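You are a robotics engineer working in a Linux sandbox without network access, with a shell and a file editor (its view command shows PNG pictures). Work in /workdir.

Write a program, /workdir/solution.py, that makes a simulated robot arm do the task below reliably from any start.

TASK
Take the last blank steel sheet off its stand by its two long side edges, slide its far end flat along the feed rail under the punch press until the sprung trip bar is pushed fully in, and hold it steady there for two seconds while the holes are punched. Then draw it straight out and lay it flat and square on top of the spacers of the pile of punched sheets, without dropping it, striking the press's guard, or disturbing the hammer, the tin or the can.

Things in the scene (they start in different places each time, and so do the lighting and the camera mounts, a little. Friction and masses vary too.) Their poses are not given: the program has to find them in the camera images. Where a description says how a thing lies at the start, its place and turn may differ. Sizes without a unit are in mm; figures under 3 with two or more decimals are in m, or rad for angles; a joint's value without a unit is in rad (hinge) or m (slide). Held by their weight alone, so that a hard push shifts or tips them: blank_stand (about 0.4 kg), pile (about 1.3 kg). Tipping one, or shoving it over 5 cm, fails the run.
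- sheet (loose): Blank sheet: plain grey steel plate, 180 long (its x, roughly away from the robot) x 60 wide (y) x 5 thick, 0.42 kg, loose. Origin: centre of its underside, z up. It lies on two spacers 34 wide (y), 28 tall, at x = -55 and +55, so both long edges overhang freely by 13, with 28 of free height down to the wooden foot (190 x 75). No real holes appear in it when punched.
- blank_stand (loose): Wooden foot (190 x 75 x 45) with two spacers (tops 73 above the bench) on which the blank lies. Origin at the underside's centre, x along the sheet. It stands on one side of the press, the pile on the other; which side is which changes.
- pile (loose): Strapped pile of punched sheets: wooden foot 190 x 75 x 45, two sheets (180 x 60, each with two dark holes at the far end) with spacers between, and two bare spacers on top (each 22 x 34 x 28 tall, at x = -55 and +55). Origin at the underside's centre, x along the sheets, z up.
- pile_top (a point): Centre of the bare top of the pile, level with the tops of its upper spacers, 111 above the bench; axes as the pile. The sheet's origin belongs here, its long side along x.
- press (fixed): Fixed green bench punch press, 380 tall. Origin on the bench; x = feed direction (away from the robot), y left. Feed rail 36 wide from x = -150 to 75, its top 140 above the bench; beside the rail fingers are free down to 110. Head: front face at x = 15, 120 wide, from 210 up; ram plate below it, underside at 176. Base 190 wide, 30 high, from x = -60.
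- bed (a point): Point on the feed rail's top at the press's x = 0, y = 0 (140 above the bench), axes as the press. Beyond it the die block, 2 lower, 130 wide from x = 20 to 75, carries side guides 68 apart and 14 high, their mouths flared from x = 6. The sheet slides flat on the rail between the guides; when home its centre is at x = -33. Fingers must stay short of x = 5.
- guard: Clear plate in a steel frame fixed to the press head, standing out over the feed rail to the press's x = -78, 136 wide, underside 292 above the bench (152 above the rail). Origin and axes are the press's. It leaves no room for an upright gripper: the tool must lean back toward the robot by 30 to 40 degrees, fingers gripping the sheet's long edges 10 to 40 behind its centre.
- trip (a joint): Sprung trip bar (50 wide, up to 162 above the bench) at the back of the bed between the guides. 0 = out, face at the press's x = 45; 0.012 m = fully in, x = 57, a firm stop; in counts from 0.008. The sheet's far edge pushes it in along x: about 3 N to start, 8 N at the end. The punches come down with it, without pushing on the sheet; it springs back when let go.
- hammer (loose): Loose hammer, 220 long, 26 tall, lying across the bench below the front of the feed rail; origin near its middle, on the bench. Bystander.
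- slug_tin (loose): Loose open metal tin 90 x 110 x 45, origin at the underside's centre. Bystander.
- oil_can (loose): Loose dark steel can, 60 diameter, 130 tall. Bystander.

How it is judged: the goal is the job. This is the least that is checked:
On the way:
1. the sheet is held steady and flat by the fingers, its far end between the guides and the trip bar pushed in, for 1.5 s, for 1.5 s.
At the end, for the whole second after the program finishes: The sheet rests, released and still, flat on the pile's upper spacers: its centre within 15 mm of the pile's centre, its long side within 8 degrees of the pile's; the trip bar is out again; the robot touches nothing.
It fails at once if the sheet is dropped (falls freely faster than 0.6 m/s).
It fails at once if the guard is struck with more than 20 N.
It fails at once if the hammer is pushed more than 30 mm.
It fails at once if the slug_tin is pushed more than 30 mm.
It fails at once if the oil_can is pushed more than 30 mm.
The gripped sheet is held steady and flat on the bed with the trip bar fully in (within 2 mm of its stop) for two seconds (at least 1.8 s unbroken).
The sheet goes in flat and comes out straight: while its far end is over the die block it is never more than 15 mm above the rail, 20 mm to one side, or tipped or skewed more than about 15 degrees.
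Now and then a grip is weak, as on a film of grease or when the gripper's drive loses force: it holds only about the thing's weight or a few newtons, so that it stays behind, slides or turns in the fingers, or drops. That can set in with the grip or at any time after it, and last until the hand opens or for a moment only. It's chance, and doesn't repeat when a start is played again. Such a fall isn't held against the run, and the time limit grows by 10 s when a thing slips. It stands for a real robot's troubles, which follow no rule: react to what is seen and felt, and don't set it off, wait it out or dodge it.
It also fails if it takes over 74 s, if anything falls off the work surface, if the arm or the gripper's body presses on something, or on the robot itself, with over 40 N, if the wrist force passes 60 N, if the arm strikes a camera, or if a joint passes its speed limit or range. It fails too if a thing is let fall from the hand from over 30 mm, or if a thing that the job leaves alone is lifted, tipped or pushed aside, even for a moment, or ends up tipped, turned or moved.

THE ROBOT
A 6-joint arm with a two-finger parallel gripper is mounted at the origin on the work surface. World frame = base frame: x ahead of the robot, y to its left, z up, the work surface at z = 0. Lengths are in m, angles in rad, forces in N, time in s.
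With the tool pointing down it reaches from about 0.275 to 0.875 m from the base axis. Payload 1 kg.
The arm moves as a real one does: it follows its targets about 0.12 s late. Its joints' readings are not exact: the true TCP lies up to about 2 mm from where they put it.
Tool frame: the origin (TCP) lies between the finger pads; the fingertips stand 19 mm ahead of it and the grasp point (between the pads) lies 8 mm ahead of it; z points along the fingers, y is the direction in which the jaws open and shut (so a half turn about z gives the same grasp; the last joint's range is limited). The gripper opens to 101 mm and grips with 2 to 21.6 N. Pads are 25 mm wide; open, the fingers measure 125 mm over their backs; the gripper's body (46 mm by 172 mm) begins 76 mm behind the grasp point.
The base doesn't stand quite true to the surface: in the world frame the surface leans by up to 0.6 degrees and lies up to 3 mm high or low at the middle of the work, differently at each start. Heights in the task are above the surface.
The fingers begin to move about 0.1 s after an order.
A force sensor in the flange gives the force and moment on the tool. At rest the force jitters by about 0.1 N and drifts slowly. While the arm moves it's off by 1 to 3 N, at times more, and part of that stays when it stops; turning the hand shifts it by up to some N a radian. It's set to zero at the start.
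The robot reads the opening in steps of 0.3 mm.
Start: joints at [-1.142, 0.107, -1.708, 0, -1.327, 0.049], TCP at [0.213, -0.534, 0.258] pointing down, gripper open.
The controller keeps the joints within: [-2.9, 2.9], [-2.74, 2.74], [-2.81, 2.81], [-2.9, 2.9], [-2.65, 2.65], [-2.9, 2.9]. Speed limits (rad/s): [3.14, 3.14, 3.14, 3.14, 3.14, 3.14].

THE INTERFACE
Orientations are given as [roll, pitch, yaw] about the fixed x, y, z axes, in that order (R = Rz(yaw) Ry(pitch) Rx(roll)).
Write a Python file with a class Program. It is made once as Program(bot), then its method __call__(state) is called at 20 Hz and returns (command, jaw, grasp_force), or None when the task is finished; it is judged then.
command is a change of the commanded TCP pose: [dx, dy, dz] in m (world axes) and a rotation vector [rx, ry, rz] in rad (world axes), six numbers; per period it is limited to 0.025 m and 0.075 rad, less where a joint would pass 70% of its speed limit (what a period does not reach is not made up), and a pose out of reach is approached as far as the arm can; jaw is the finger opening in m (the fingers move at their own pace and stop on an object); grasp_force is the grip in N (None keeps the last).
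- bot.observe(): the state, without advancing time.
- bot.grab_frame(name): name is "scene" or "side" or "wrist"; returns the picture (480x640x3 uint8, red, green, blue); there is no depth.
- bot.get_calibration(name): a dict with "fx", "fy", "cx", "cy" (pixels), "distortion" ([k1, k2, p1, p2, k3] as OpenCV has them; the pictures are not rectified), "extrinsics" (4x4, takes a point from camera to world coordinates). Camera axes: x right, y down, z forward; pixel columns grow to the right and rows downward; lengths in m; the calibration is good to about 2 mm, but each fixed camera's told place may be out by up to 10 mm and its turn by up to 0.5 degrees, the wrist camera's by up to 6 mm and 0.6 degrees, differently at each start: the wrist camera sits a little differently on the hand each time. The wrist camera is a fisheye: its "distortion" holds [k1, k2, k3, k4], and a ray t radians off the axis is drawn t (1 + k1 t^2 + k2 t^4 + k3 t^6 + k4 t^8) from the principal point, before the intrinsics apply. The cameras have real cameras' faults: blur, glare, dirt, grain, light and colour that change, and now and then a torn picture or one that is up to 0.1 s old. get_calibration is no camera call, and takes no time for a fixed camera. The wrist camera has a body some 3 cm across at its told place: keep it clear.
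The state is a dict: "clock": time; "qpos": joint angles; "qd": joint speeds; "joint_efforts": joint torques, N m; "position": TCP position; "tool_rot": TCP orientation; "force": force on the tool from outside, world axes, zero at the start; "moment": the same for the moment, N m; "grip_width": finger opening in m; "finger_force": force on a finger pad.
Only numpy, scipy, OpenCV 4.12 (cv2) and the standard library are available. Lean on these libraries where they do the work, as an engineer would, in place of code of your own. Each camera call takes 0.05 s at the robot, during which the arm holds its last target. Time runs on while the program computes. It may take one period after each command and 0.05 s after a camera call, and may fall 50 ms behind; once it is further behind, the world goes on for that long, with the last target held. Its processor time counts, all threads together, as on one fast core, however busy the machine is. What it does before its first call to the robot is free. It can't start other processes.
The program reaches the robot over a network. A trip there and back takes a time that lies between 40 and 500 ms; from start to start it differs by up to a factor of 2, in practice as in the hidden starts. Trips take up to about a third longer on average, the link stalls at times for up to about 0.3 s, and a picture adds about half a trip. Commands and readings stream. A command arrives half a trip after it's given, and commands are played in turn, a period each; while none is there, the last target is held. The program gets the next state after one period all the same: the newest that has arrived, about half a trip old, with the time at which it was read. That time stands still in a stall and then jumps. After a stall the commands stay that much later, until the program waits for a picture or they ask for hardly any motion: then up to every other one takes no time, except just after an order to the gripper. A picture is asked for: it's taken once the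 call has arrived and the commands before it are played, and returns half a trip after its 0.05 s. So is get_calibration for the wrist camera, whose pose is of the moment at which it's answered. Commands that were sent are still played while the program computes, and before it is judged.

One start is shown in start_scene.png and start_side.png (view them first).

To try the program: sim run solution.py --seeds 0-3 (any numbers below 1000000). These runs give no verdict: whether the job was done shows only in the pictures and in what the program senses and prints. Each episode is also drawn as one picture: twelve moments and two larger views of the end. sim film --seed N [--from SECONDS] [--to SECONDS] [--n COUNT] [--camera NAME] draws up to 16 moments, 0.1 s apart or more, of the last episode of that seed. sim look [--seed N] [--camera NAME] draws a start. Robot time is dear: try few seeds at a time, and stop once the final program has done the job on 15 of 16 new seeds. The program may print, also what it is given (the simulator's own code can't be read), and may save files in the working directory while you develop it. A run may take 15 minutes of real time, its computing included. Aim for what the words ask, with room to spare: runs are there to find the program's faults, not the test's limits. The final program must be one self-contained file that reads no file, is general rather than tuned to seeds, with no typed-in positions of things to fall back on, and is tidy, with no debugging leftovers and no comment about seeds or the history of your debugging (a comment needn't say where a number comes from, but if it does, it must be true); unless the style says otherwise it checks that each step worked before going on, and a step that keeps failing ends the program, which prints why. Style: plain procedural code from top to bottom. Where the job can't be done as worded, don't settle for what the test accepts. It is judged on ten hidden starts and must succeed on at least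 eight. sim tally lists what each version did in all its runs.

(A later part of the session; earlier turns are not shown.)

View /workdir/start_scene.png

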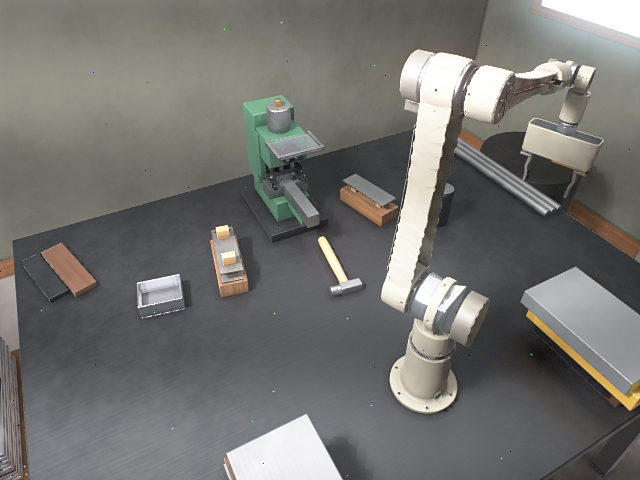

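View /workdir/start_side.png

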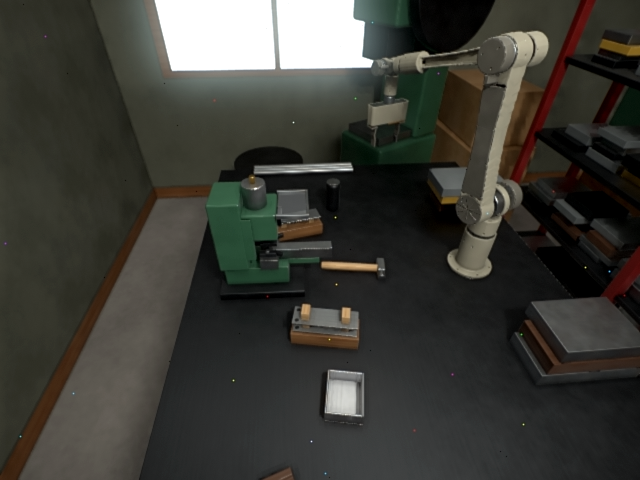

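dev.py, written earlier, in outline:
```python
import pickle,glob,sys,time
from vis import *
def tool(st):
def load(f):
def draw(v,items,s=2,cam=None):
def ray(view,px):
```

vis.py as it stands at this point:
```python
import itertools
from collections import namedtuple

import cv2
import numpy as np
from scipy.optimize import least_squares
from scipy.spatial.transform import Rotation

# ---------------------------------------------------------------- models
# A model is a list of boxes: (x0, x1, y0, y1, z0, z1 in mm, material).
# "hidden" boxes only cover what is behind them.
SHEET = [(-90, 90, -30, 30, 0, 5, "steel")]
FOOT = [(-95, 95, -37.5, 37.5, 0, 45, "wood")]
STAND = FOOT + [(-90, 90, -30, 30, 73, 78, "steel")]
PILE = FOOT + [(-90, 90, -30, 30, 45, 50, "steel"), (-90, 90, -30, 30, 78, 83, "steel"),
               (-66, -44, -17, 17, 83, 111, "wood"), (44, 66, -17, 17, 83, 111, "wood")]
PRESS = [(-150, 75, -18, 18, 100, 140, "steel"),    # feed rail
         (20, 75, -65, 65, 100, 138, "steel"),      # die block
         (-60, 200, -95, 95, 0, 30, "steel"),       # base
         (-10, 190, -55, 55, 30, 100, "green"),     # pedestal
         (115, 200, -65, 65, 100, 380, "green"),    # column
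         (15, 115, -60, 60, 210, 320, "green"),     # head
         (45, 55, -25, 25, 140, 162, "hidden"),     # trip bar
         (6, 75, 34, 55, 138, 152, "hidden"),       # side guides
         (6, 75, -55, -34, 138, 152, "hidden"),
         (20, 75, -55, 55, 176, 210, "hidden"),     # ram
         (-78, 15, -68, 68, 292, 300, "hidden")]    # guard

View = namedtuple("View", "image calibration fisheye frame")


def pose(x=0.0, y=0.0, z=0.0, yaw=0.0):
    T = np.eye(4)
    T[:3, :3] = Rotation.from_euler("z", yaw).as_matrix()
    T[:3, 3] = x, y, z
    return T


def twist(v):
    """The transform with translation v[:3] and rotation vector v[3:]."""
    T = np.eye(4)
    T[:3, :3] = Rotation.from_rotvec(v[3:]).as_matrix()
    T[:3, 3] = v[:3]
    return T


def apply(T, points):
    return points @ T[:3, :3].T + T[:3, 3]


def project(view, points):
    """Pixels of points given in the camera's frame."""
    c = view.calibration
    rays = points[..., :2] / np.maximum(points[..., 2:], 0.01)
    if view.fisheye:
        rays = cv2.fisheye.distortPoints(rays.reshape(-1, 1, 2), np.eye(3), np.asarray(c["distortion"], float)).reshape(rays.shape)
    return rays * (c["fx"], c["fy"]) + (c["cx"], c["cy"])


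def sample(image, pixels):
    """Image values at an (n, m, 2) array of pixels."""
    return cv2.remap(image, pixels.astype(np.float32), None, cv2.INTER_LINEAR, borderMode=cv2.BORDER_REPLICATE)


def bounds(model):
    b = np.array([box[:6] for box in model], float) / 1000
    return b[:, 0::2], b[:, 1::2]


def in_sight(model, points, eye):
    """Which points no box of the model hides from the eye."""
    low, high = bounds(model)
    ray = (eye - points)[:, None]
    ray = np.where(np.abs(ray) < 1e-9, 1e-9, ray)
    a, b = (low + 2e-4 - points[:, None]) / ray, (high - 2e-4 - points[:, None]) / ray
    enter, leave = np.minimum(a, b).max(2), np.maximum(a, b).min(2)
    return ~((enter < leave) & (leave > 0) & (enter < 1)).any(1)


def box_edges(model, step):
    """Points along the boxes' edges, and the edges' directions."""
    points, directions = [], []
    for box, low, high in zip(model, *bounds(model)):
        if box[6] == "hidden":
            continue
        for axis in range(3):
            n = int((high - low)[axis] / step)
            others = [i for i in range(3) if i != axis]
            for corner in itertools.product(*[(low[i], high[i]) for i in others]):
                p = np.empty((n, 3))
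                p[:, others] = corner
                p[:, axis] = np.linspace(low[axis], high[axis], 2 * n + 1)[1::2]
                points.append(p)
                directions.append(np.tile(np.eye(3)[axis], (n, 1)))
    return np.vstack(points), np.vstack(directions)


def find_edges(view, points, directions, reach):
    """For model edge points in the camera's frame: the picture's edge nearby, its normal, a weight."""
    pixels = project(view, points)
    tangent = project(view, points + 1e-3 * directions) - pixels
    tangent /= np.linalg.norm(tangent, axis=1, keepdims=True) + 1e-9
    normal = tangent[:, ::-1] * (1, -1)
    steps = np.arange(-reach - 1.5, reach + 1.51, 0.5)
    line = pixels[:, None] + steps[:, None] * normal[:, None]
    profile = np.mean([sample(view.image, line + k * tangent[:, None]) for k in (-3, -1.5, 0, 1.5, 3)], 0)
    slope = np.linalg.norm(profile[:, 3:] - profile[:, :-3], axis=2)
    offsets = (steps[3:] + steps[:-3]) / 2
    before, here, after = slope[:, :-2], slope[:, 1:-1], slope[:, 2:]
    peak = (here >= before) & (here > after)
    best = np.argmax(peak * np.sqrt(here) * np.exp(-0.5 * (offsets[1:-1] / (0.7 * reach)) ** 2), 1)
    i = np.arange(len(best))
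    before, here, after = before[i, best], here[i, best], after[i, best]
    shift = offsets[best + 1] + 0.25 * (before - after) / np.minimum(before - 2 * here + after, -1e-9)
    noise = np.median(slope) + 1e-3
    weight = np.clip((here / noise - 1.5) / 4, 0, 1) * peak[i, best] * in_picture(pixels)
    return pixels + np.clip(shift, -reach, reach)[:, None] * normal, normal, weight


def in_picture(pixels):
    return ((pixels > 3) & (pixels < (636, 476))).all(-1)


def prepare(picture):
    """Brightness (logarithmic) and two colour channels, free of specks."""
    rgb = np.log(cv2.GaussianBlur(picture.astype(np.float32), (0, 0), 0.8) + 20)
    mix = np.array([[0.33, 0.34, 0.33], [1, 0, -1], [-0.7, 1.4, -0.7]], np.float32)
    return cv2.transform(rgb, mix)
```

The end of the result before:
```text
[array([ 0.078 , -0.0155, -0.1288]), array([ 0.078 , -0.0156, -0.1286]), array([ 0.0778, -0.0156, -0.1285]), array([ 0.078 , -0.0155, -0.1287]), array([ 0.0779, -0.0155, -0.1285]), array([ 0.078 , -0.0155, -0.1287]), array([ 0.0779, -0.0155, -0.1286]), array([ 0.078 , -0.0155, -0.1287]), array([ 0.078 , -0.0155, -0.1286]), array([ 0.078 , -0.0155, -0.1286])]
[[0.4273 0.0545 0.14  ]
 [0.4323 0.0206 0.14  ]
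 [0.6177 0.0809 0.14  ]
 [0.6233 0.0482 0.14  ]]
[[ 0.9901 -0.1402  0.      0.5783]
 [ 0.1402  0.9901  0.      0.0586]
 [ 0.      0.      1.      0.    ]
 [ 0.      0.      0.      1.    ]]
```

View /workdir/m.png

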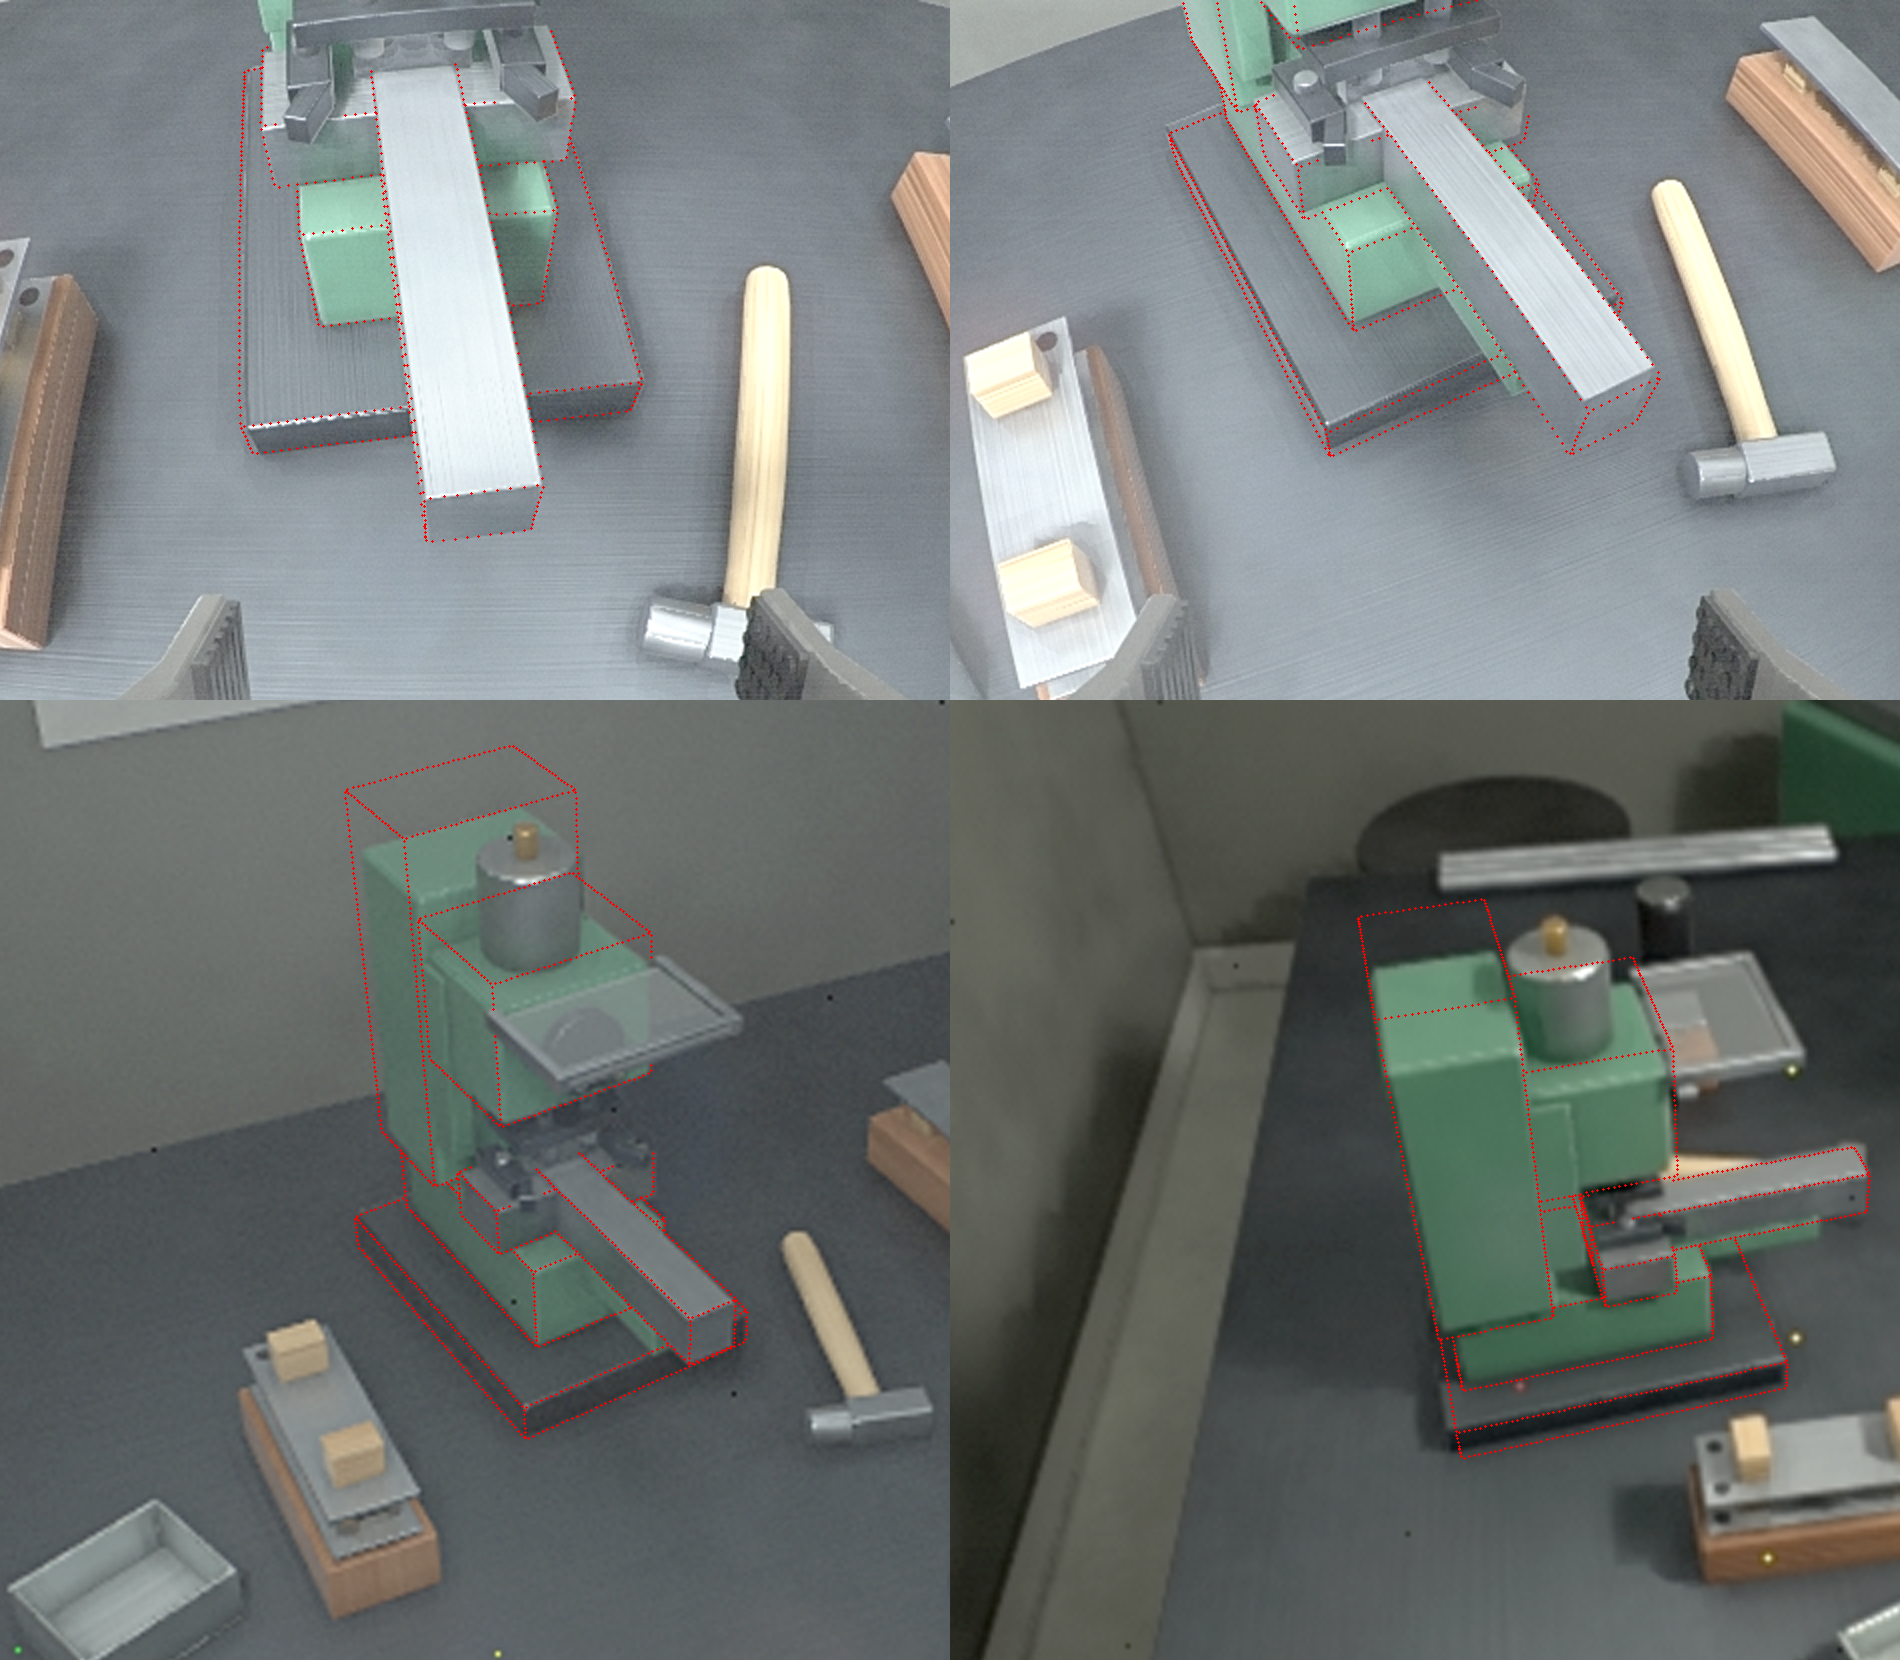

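```bash
cd /workdir; sed -i 's/(115, 200, -65, 65, 100, 380/(115, 200, -65, 65, 100, 340/; s/(15, 115, -60, 60, 210, 320/(15, 115, -60, 60, 210, 300/; s/(-60, 200, -95/(-60, 210, -95/' vis.py
python3 - <<'E'
s=open('vis.py').read()
s=s[:s.index('def prepare')]+'''def prepare(picture):
    """Logarithmic brightness, redness and greenness, each relative to the picture's median."""
    rgb = np.log(cv2.GaussianBlur(picture.astype(np.float32), (0, 0), 0.8) + 20)
    image = cv2.transform(rgb, np.array([[0.33, 0.34, 0.33], [1, 0, -1], [-0.7, 1.4, -0.7]]))
    return image - np.median(image[::8, ::8], (0, 1))


def box_faces(model, step):
    """Points on the boxes' faces, and their materials."""
    points, materials = [], []
    for box, low, high in zip(model, *bounds(model)):
        inner = [np.linspace(a, b, 2 * max(1, round((b - a) / step)) + 1)[1::2] for a, b in zip(low, high)]
        for axis in range(3 * (box[6] != "hidden")):
            face = list(itertools.product(*inner[:axis], (low[axis], high[axis]), *inner[axis + 1:]))
            points += face
            materials += [box[6]] * len(face)
    return np.array(points), np.array(materials)


def match_scores(model, view, centre, grid, blur):
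    """How well the model's outline and colours fit the view at each (x, y, yaw) of a grid about centre."""
    to_camera = np.linalg.inv(view.frame) @ centre
    eye = np.linalg.inv(to_camera)[:3, 3]
    step = np.ptp(np.vstack(bounds(model)), axis=0).max() / 9
    edges, directions = box_edges(model, step)
    seen = in_sight(model, edges, eye)
    across = np.cross(directions, eye - edges)[seen]
    across *= blur / np.linalg.norm(across, axis=1, keepdims=True)
    faces, materials = box_faces(model, step)
    facing = in_sight(model, faces, eye)
    points = np.vstack([edges[seen] + across, edges[seen] - across, faces[facing]])
    materials, n = materials[facing], len(across)
    image = cv2.GaussianBlur(view.image, (0, 0), 0.4 * blur * view.calibration["fx"] / np.linalg.norm(eye))
    scores = np.zeros(len(grid))
    for yaw in np.unique(grid[:, 2]):
        rows = grid[:, 2] == yaw
        shifts = grid[rows, :2] @ to_camera[:3, :2].T
        pixels = project(view, (apply(to_camera @ pose(yaw=yaw), points) + shifts[:, None]).astype(np.float32))
        values = sample(image, pixels)
        usable = in_picture(pixels)
        contrast = np.linalg.norm(values[:, :n] - values[:, n:2 * n], axis=2)
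        score = (contrast / (contrast + 0.2) * usable[:, :n] * usable[:, n:2 * n]).mean(1)
        wood = np.clip((values[:, 2 * n:, 1] - 0.12) / 0.2, 0, 1)
        green = np.clip((values[:, 2 * n:, 2] - 0.1) / 0.15, 0, 1)
        likeness = {"wood": wood, "green": green, "steel": 1 - np.maximum(wood, green)}
        kinds = np.unique(materials)
        for kind in kinds:
            score += (likeness[kind] * usable[:, 2 * n:])[:, materials == kind].mean(1) / len(kinds)
        scores[rows] = score / 2
    return scores


def pose_grid(half_x, half_y, half_yaw, step):
    def axis(half, spacing):
        return spacing * np.arange(-round(half / spacing), round(half / spacing) + 1)
    return np.array(list(itertools.product(axis(half_x, step), axis(half_y, step), axis(half_yaw, step / 0.1))))


def search(model, views, centre, half_x, half_y, half_yaw, step):
    """Coarse-to-fine search for a model lying level within a region. Returns its pose and score."""
    def best_poses(T, grid, spacing, count):
        scores = np.mean([match_scores(model, view, T, grid, 0.7 * spacing) for view in views], 0)
        found = []
        for _ in range(count):
            x, y, yaw = best = grid[np.argmax(scores)]
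            found.append((T @ pose(x, y, 0, yaw), scores.max()))
            scores[np.linalg.norm((grid - best) * (1, 1, 0.1), axis=1) < 2.5 * spacing] = 0
        return found

    results = []
    for T, score in best_poses(centre, pose_grid(half_x, half_y, half_yaw, step), step, 3):
        spacing = step
        while spacing > 0.004:
            spacing /= 2
            T, score = best_poses(T, pose_grid(3 * spacing, 3 * spacing, 20 * spacing, spacing), spacing, 1)[0]
        results.append((T, score))
    return max(results, key=lambda result: result[1])


def fit_edges(groups, start, spread, reaches):
    """Move a frame until edges fixed in it lie on the pictures' edges.

    groups(T) lists (view, transform into the camera from T's parent, points, directions).
    spread is how far each of the six coordinates is expected to lie from the start.
    Returns the frame and the share of the edge points that were found where it puts them.
    """
    change = np.zeros(6)
    for reach in reaches:
        T = start @ twist(change * spread)
        matches = []
        for view, to_camera, points, directions in groups(T):
            C = to_camera @ T
            matches.append((view, to_camera, points, *find_edges(view, apply(C, points), directions @ C[:3, :3].T, reach)))

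        def misses(x):
            T = start @ twist(x * spread)
            return np.concatenate([((project(view, apply(to_camera @ T, points)) - found) * normal).sum(1)
                                   for view, to_camera, points, found, normal, _ in matches])

        weight = np.concatenate([match[5] for match in matches])
        scale = reach / 4

        def residuals(x):
            miss = misses(x)
            return np.r_[0.7 * weight * miss / np.sqrt(1 + (miss / scale) ** 2) ** 0.75, x]

        change = least_squares(residuals, change, method="lm", ftol=1e-3).x
    return start @ twist(change * spread), np.mean((np.abs(misses(change)) < 1) & (weight > 0.2))


def refine(model, views, start, spread, reaches=(8, 5, 3, 2.5)):
    """The model's exact pose from a rough one, and the share of its edges that confirm it."""
    points, directions = box_edges(model, 0.005)

    def groups(T):
        for view in views:
            to_camera = np.linalg.inv(view.frame)
            seen = in_sight(model, points, np.linalg.inv(to_camera @ T)[:3, 3])
            seen &= in_picture(project(view, apply(to_camera @ T, points)))
            if seen.any():
                yield view, to_camera, points[seen], directions[seen]

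    return fit_edges(groups, start, np.array(spread), reaches)
'''
open('vis.py','w').write(s)
E
cat > t6.py <<'E'
from dev import *
out={};ims=[]
SP=[.01,.01,.004,.006,.006,.1]
for f in sorted(glob.glob('data/p1_*')):
    V=load(f);W=[v for v in V if v['cam']=='wrist'];t=time.process_time()
    P,s=search(PRESS,[V[0]['view'],V[1]['view']],pose(.6,0),.2,.25,.45,.024);print('press',P[:3,3],s,time.process_time()-t);t=time.process_time()
    P,q=refine(PRESS,[W[4]['view']],P,SP,(14,8,5,3,2.5));print('  ',P[:3,3],Rotation.from_matrix(P[:3,:3]).as_rotvec(),q,time.process_time()-t)
    res={}
    for side,v in ((-1,W[2]),(1,W[6])):
        for nm,m in (('stand',STAND),('pile',PILE)):
            t=time.process_time();T,s=search(m,[v['view']],pose(P[0,3]-.05,P[1,3]+side*.25),.14,.12,.5,.012);t1=time.process_time()
            T2,q=refine(m,[v['view']],T,SP);res[side,nm]=(s,T2)
            print(side,nm,T[:3,3],'%.2f'%s,T2[:3,3],Rotation.from_matrix(T2[:3,:3]).as_rotvec(),'%.2f'%q,'t %.2f %.2f'%(t1-t,time.process_time()-t1))
    sd=1 if res[1,'stand'][0]+res[-1,'pile'][0]>res[-1,'stand'][0]+res[1,'pile'][0] else -1
    out[f]=(P,res[sd,'stand'][1],res[-sd,'pile'][1])
    ims.append(np.hstack([draw(W[i],list(zip((PRESS,STAND,PILE),out[f])))[:640,350:990] for i in (2,4,6)]))
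cv2.imwrite('m.png',np.vstack(ims[:3])[...,::-1]);pickle.dump(out,open('data/init.pkl','wb'))
E
python3 t6.py
```

View /workdir/m.png

```text
press [0.663 0.039 0.   ] 0.6207529306411743 0.3343135159999999
   [0.6691 0.0279 0.002 ] [-0.0032  0.0024  0.0388] 0.4380165289256198 0.061958043000000185
-1 stand [ 0.6154 -0.2285  0.    ] 0.60 [ 0.6167 -0.2276 -0.0004] [-0.0007 -0.0002  0.152 ] 0.49 t 0.23 0.02
-1 pile [ 0.6125 -0.2288  0.    ] 0.68 [ 0.6144 -0.2284 -0.006 ] [-0.0034 -0.0006  0.1532] 0.51 t 0.29 0.03
1 stand [0.6041 0.2301 0.    ] 0.73 [ 0.6028  0.2315 -0.001 ] [-0.003  -0.0017  0.0621] 0.50 t 0.16 0.03
1 pile [0.6191 0.2299 0.    ] 0.55 [ 0.6234  0.2323 -0.0059] [-0.0088 -0.0002  0.0602] 0.32 t 0.22 0.03
press [ 0.612  -0.0395  0.    ] 0.5690531432628632 0.3688689919999999
   [ 0.6187 -0.0311  0.0025] [-0.0011 -0.003  -0.1134] 0.3802469135802469 0.0682537550000002
-1 stand [ 0.5713 -0.2778  0.    ] 0.61 [ 0.5689 -0.276  -0.0001] [0.0004 0.0002 0.1099] 0.38 t 0.20 0.04
-1 pile [ 0.5814 -0.2871  0.    ] 0.52 [ 0.5805 -0.2829  0.0007] [-0.0022 -0.0003  0.1136] 0.26 t 0.27 0.05
1 stand [0.6069 0.2844 0.    ] 0.67 [0.605  0.2847 0.0005] [ 0.0007 -0.0001 -0.1972] 0.47 t 0.19 0.03
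1 pile [0.6074 0.2874 0.    ] 0.62 [0.6032 0.2853 0.005 ] [ 0.0001 -0.0001 -0.1957] 0.45 t 0.27 0.04
press [0.5731 0.058  0.    ] 0.6377756595611572 0.3347761870000001
   [ 0.5789  0.0581 -0.0028] [-0.0035  0.0016  0.1412] 0.39712918660287083 0.0635536590000001
-1 stand [ 0.6069 -0.2886  0.    ] 0.75 [ 0.6106 -0.2897 -0.0025] [-0.0002  0.0021  0.0887] 0.55 t 0.18 0.03
-1 pile [ 0.6292 -0.298   0.    ] 0.57 [ 0.6271 -0.2961  0.0023] [-0.0019  0.0011  0.0814] 0.27 t 0.21 0.04
1 stand [0.5019 0.2839 0.    ] 0.68 [0.5015 0.2837 0.0034] [ 0.0003 -0.0004  0.0338] 0.55 t 0.17 0.02
1 pile [0.5019 0.2839 0.    ] 0.78 [0.5    0.2839 0.0003] [-0.      0.0003  0.0361] 0.55 t 0.22 0.03
press [0.6181 0.0736 0.    ] 0.6642724871635437 0.336426726
   [0.6191 0.0697 0.0007] [-0.0083 -0.0057 -0.0682] 0.4233576642335766 0.062477939999999954
-1 stand [ 0.5989 -0.2947  0.    ] 0.79 [ 0.5991 -0.2926  0.0011] [-0.0024  0.0003  0.1886] 0.43 t 0.16 0.03
-1 pile [ 0.6151 -0.3043  0.    ] 0.56 [ 0.6175 -0.3052 -0.0037] [-0.0032  0.0001  0.1925] 0.26 t 0.21 0.04
1 stand [0.5488 0.3261 0.    ] 0.64 [0.5461 0.3257 0.0025] [-0.0011  0.0005  0.0946] 0.55 t 0.17 0.03
1 pile [0.5429 0.3253 0.    ] 0.74 [0.54   0.3253 0.0022] [-0.0011 -0.0042  0.0969] 0.56 t 0.24 0.04
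```

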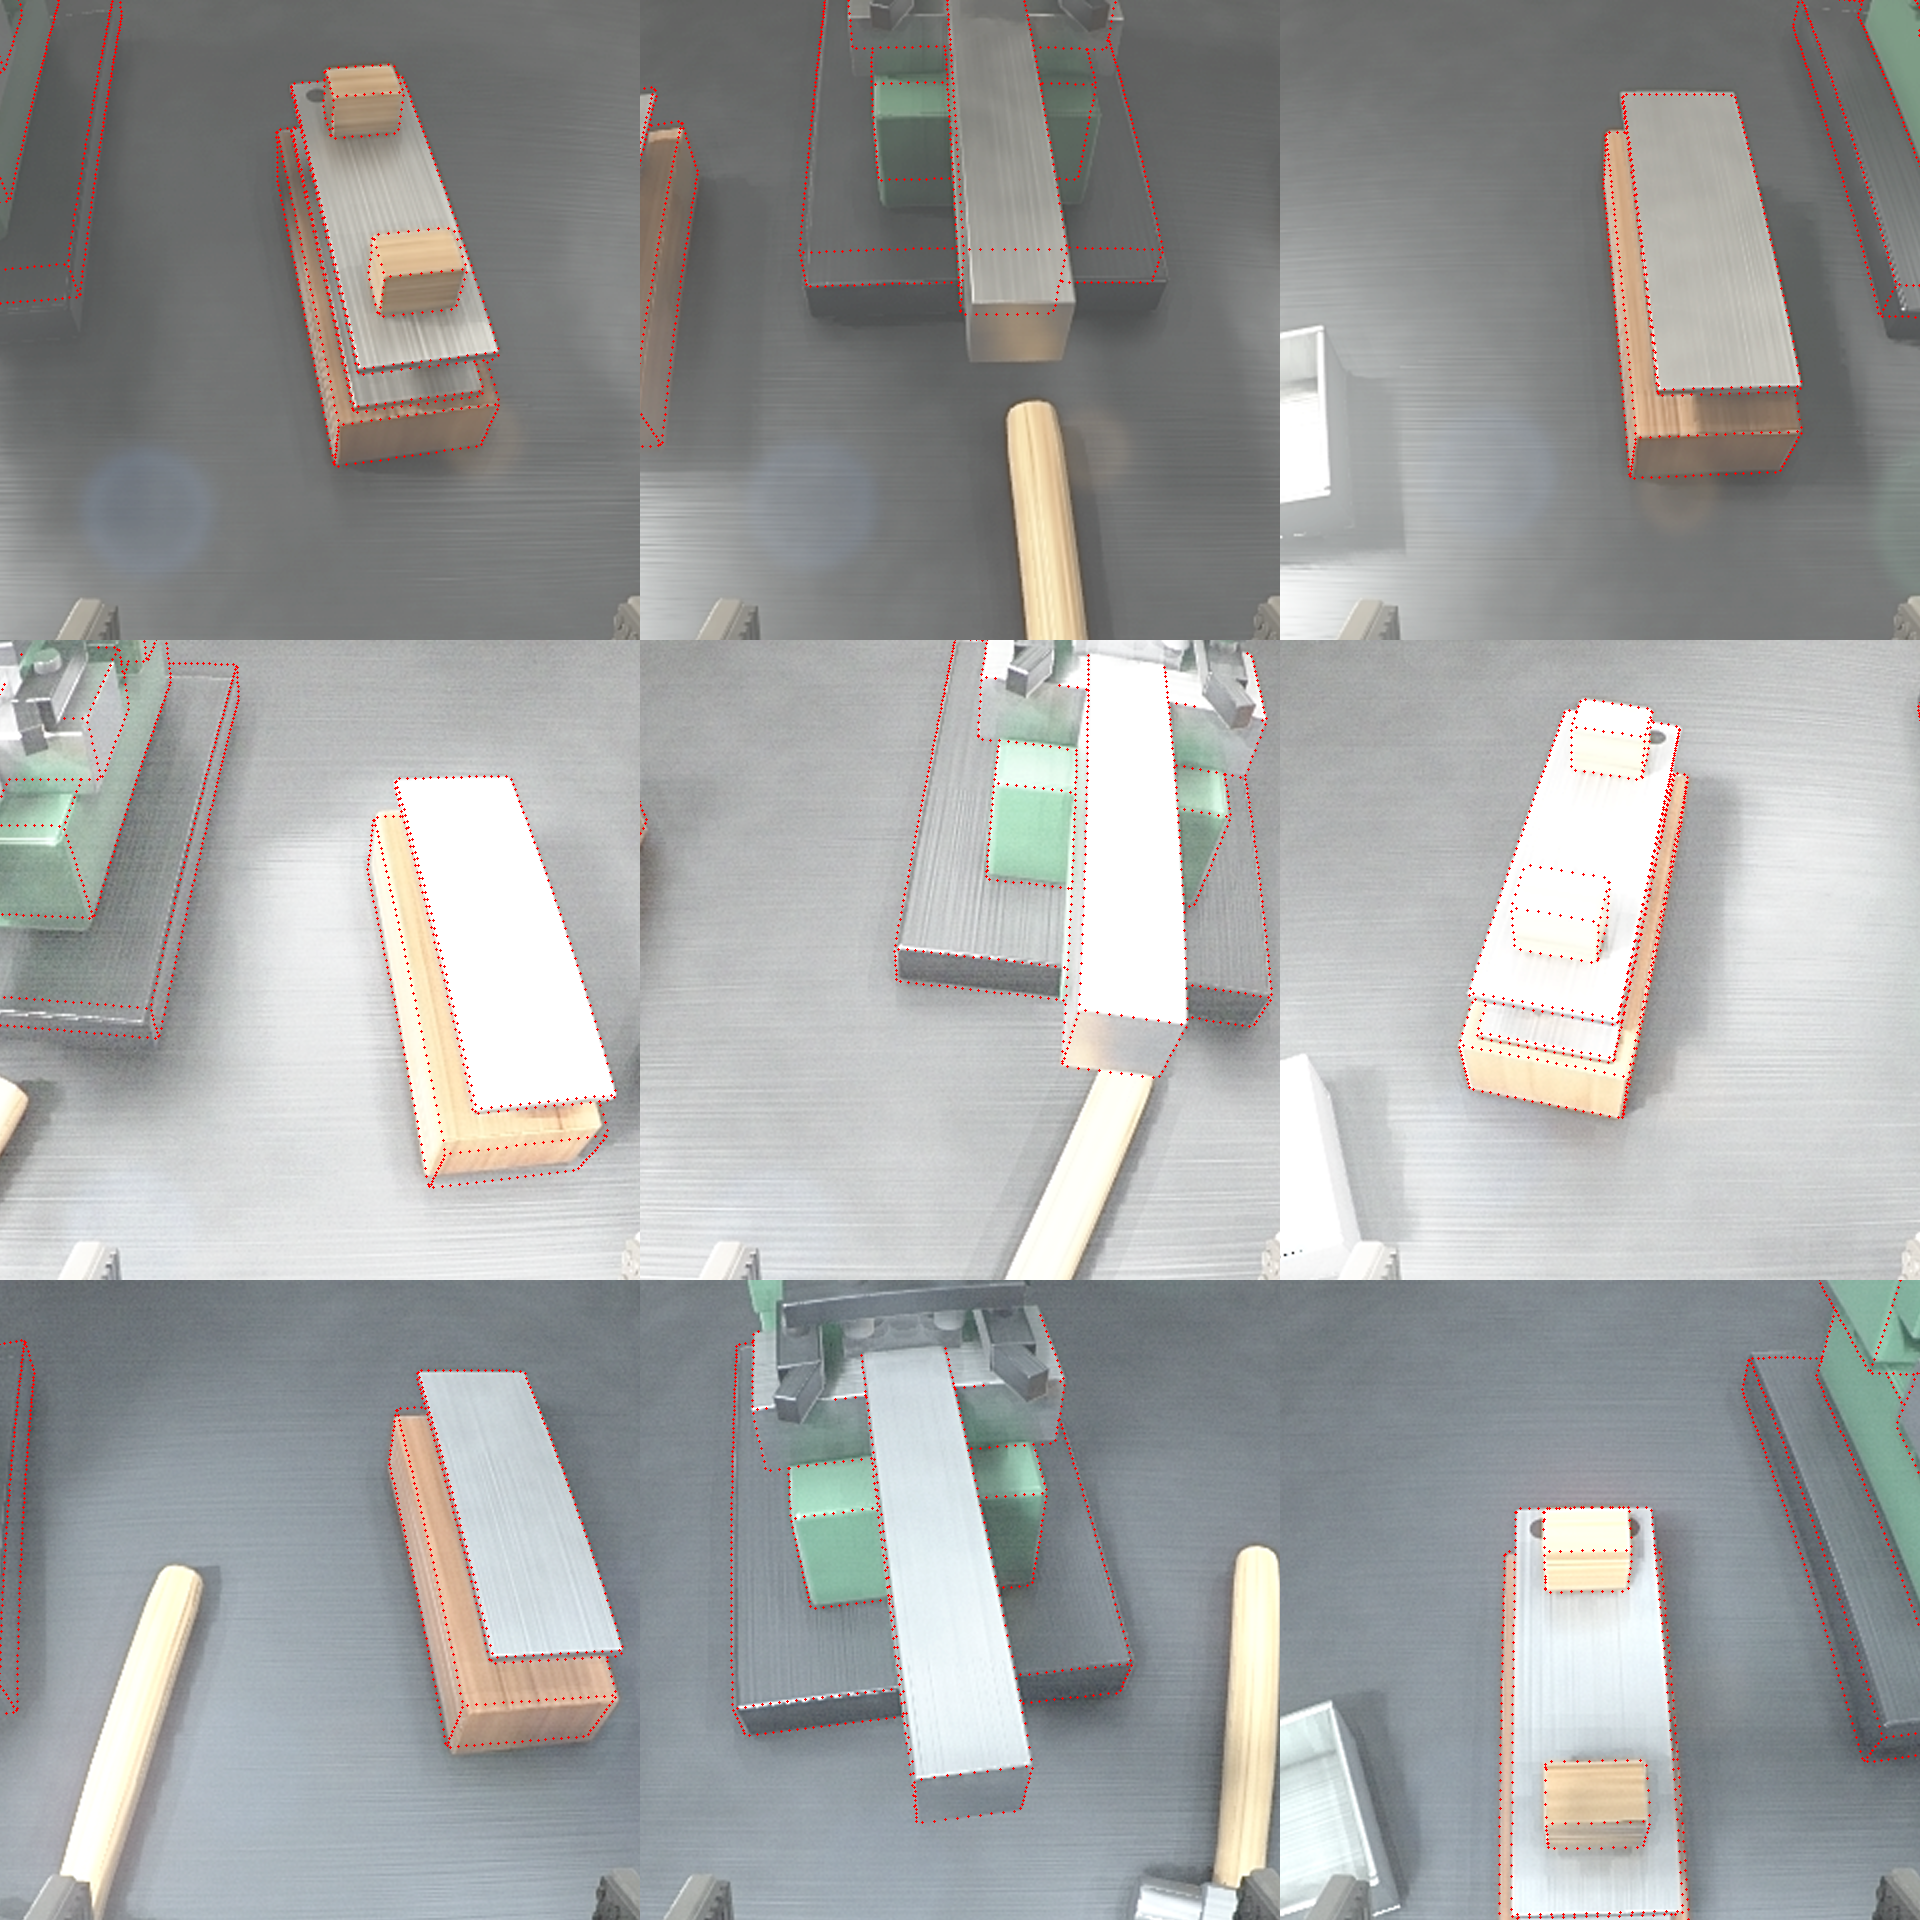

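```bash
cd /workdir; cat > t7.py <<'E'
from dev import *
init=pickle.load(open('data/init.pkl','rb'))
SP=[.01,.01,.004,.006,.006,.1]
def fk(q):
    T=np.eye(4)
    for ax,t in (([0,0,q[0]],[0,0,.2654]),([0,q[1],0],[0,.0126,.4095]),([0,-q[2],0],[0,0,.5468]),([0,0,q[3]],[0,-.0408,0]),([0,-q[4],0],[0,0,.2831]),([0,0,q[5]+np.pi],[0,0,0])):
        T=T@twist(np.r_[0,0,0,ax])@pose(*t)
    return T
HS=[(-90,90,-30,30,73,78,'hidden')]
res={}
for f,(P,S,L) in init.items():
    V=load(f);W=[v for v in V if v['cam']=='wrist'][1:8]
    P,s=search(PRESS,[W[3]['view']],P,.03,.03,.1,.006);P,q=refine(PRESS,[W[3]['view']],P,SP)
    models=[PRESS,SHEET,FOOT+HS,PILE];T0=[P,S@pose(z=.073),S,L]
    sp=np.r_[[.004]*3,[.007]*3,[.0012]*6,np.tile(SP,4)]
    x=np.zeros(len(sp))
    def frames(x):
        x=x*sp;M=M0@twist(x[:6])
        cams=[np.linalg.inv(tool(v['st'])@np.linalg.inv(fk(v['st']['qpos']))@fk(v['st']['qpos']+x[6:12])@M) for v in W]
        return M,cams,[T@twist(x[12+6*i:18+6*i]) for i,T in enumerate(T0)]
    for reach in (10,8,5,3,2.5):
        M,cams,Ts=frames(x);ms=[]
        for i,m in enumerate(models):
            p,d=box_edges(m,.006)
            for j,v in enumerate(W):
                C=cams[j]@Ts[i];ok=in_sight(m,p,np.linalg.inv(C)[:3,3])&in_picture(project(v['view'],apply(C,p)))
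                if ok.sum()>10: ms.append((i,j,p[ok],*find_edges(v['view'],apply(C,p[ok]),d[ok]@C[:3,:3].T,reach)))
        w=np.concatenate([m[5] for m in ms])
        def miss(x):
            M,cams,Ts=frames(x)
            return np.concatenate([((project(W[j]['view'],apply(cams[j]@Ts[i],p))-fo)*n).sum(1) for i,j,p,fo,n,_ in ms])
        def r(x):
            m=miss(x);return np.r_[.5*w*m/(1+(m/(reach/4))**2)**.375,x]
        o=least_squares(r,x,method='lm',ftol=1e-4);x=o.x
    M,cams,Ts=frames(x);sd=np.sqrt(np.diag(np.linalg.inv(o.jac.T@o.jac)))*sp
    print(f,'mount',(M[:3,3]-M0[:3,3])*1e3,np.degrees(x[3:6]*sp[3:6]),'sd',sd[:3]*1e3,'dq',x[6:12]*sp[6:12]*1e3,'med',np.median(abs(miss(x))[w>.5]))
    for T in Ts: print('   ',T[:3,3],np.degrees(Rotation.from_matrix(T[:3,:3]).as_rotvec()))
    res[f]=(M,Ts)
pickle.dump(res,open('data/bundle.pkl','wb'))
# finger outline clicked in the 3x zoom of the first start
f=list(res)[0];M=res[f][0];v=[v for v in load(f) if v['cam']=='wrist'][0]['view']
def bp(px,xp):
    px=(np.array(px)+.5)/3-.5+(0,280);r=ray(v,px)@M[:3,:3].T;return (M[:3,3]+r*((xp-M[0,3])/r[:,0])[:,None])*1e3
print(bp([(676,59),(644,58),(590,155),(485,250),(424,410)],.0125));print(bp([(1470,55),(1499,54),(1570,140),(1700,230),(1792,368)],.0125))
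print(bp([(714,225),(681,322),(654,324),(643,360),(578,442),(561,545)],-.0125));print(bp([(1429,203),(1492,305),(1504,310),(1524,345),(1601,415),(1639,510)],-.0125))
print(bp([(100,478),(500,545),(950,576),(1400,548),(1900,452)],.023))
E
python3 t7.py
```

```text
data/p1_17992231534.pkl mount [2.4935 1.878  0.1228] [-0.0051 -0.3504  0.5873] sd [1.3052 1.1176 0.8781] dq [0.0019 0.2005 0.0282 3.8956 0.3094 0.357 ] med 0.32854748336327894
    [ 0.6524  0.0262 -0.0018] [ 0.0205 -0.2947  2.2293]
    [0.6023 0.2317 0.073 ] [-0.1493 -0.1663  3.1574]
    [ 0.6033  0.2315 -0.0018] [-0.1937 -0.0118  3.241 ]
    [ 0.6167 -0.2286 -0.0029] [-0.1171 -0.118   8.0879]
data/p1_17992231540.pkl mount [0.7112 1.4502 2.1297] [0.2909 0.108  1.061 ] sd [1.6263 1.3507 0.9725] dq [0.0844 0.1909 0.401  3.5339 1.083  0.5163] med 0.4215442362016243
    [ 0.621  -0.034   0.0028] [ 0.3195 -0.5691 -7.5412]
    [ 0.572  -0.2796  0.074 ] [ 0.0252 -0.046   4.9934]
    [ 0.5784 -0.2798  0.0016] [ 0.0427 -0.0162  3.7289]
    [0.605  0.2821 0.0047] [  0.1907  -0.0498 -12.0216]
data/p1_17992231556.pkl mount [1.4913 6.2236 1.1736] [ 0.1833 -0.1947  0.9345] sd [1.4157 1.1527 0.8966] dq [ 0.2048 -0.0737  0.83    3.3101  1.6201  0.5336] med 0.4695120915949258
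    [ 0.5822  0.0524 -0.0005] [-0.1428 -0.0683  7.3244]
    [ 0.6135 -0.2971  0.0723] [-0.0192  0.1077  3.8209]
    [ 0.6115 -0.2968 -0.0009] [-0.0001  0.1052  4.87  ]
    [0.5021 0.2799 0.0008] [0.1093 0.0339 1.1597]
data/p1_17992231561.pkl mount [1.4905 0.9097 2.2892] [0.1683 0.1848 0.9811] sd [1.234  1.1192 0.6468] dq [0.1259 0.1855 0.5798 3.5005 1.1615 0.4629] med 0.49773543549848104
    [0.623  0.0667 0.0013] [-0.3832 -0.9568 -4.6823]
    [ 0.6045 -0.2971  0.074 ] [-0.157   0.018   9.7167]
    [ 0.601  -0.2986 -0.0005] [-0.1995 -0.0566  8.5193]
    [ 0.5447  0.3233 -0.0011] [ 0.1166 -0.3874  4.6176]
[[ 12.5    -51.8222  17.6078]
 [ 12.5    -56.2106  17.7754]
 [ 12.5    -56.3509  -8.5257]
 [ 12.5    -62.0315 -28.9371]
 [ 12.5    -59.2074 -53.9604]]
[[ 12.5     52.6793  14.2994]
 [ 12.5     56.9511  14.1234]
 [ 12.5     56.2528 -10.4522]
 [ 12.5     62.4104 -32.1759]
 [ 12.5     59.4612 -56.3056]]
[[-12.5    -48.9611  16.7842]
 [-12.5    -49.1611  -5.9187]
 [-12.5    -52.4474  -6.6058]
 [-12.5    -52.2545 -13.88  ]
 [-12.5    -56.3465 -29.2588]
 [-12.5    -54.1876 -45.0838]]
[[-12.5     51.7398  17.8747]
 [-12.5     51.8633  -7.8203]
 [-12.5     53.0542  -9.1592]
 [-12.5     52.897  -16.6813]
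 [-12.5     57.1441 -31.3973]
 [-12.5     54.8952 -47.2599]]
[[ 23.     -73.761  -78.494 ]
 [ 23.     -42.5948 -77.5065]
 [ 23.     -15.086  -77.7431]
 [ 23.      11.9601 -77.947 ]
 [ 23.      51.4158 -79.1251]]
```

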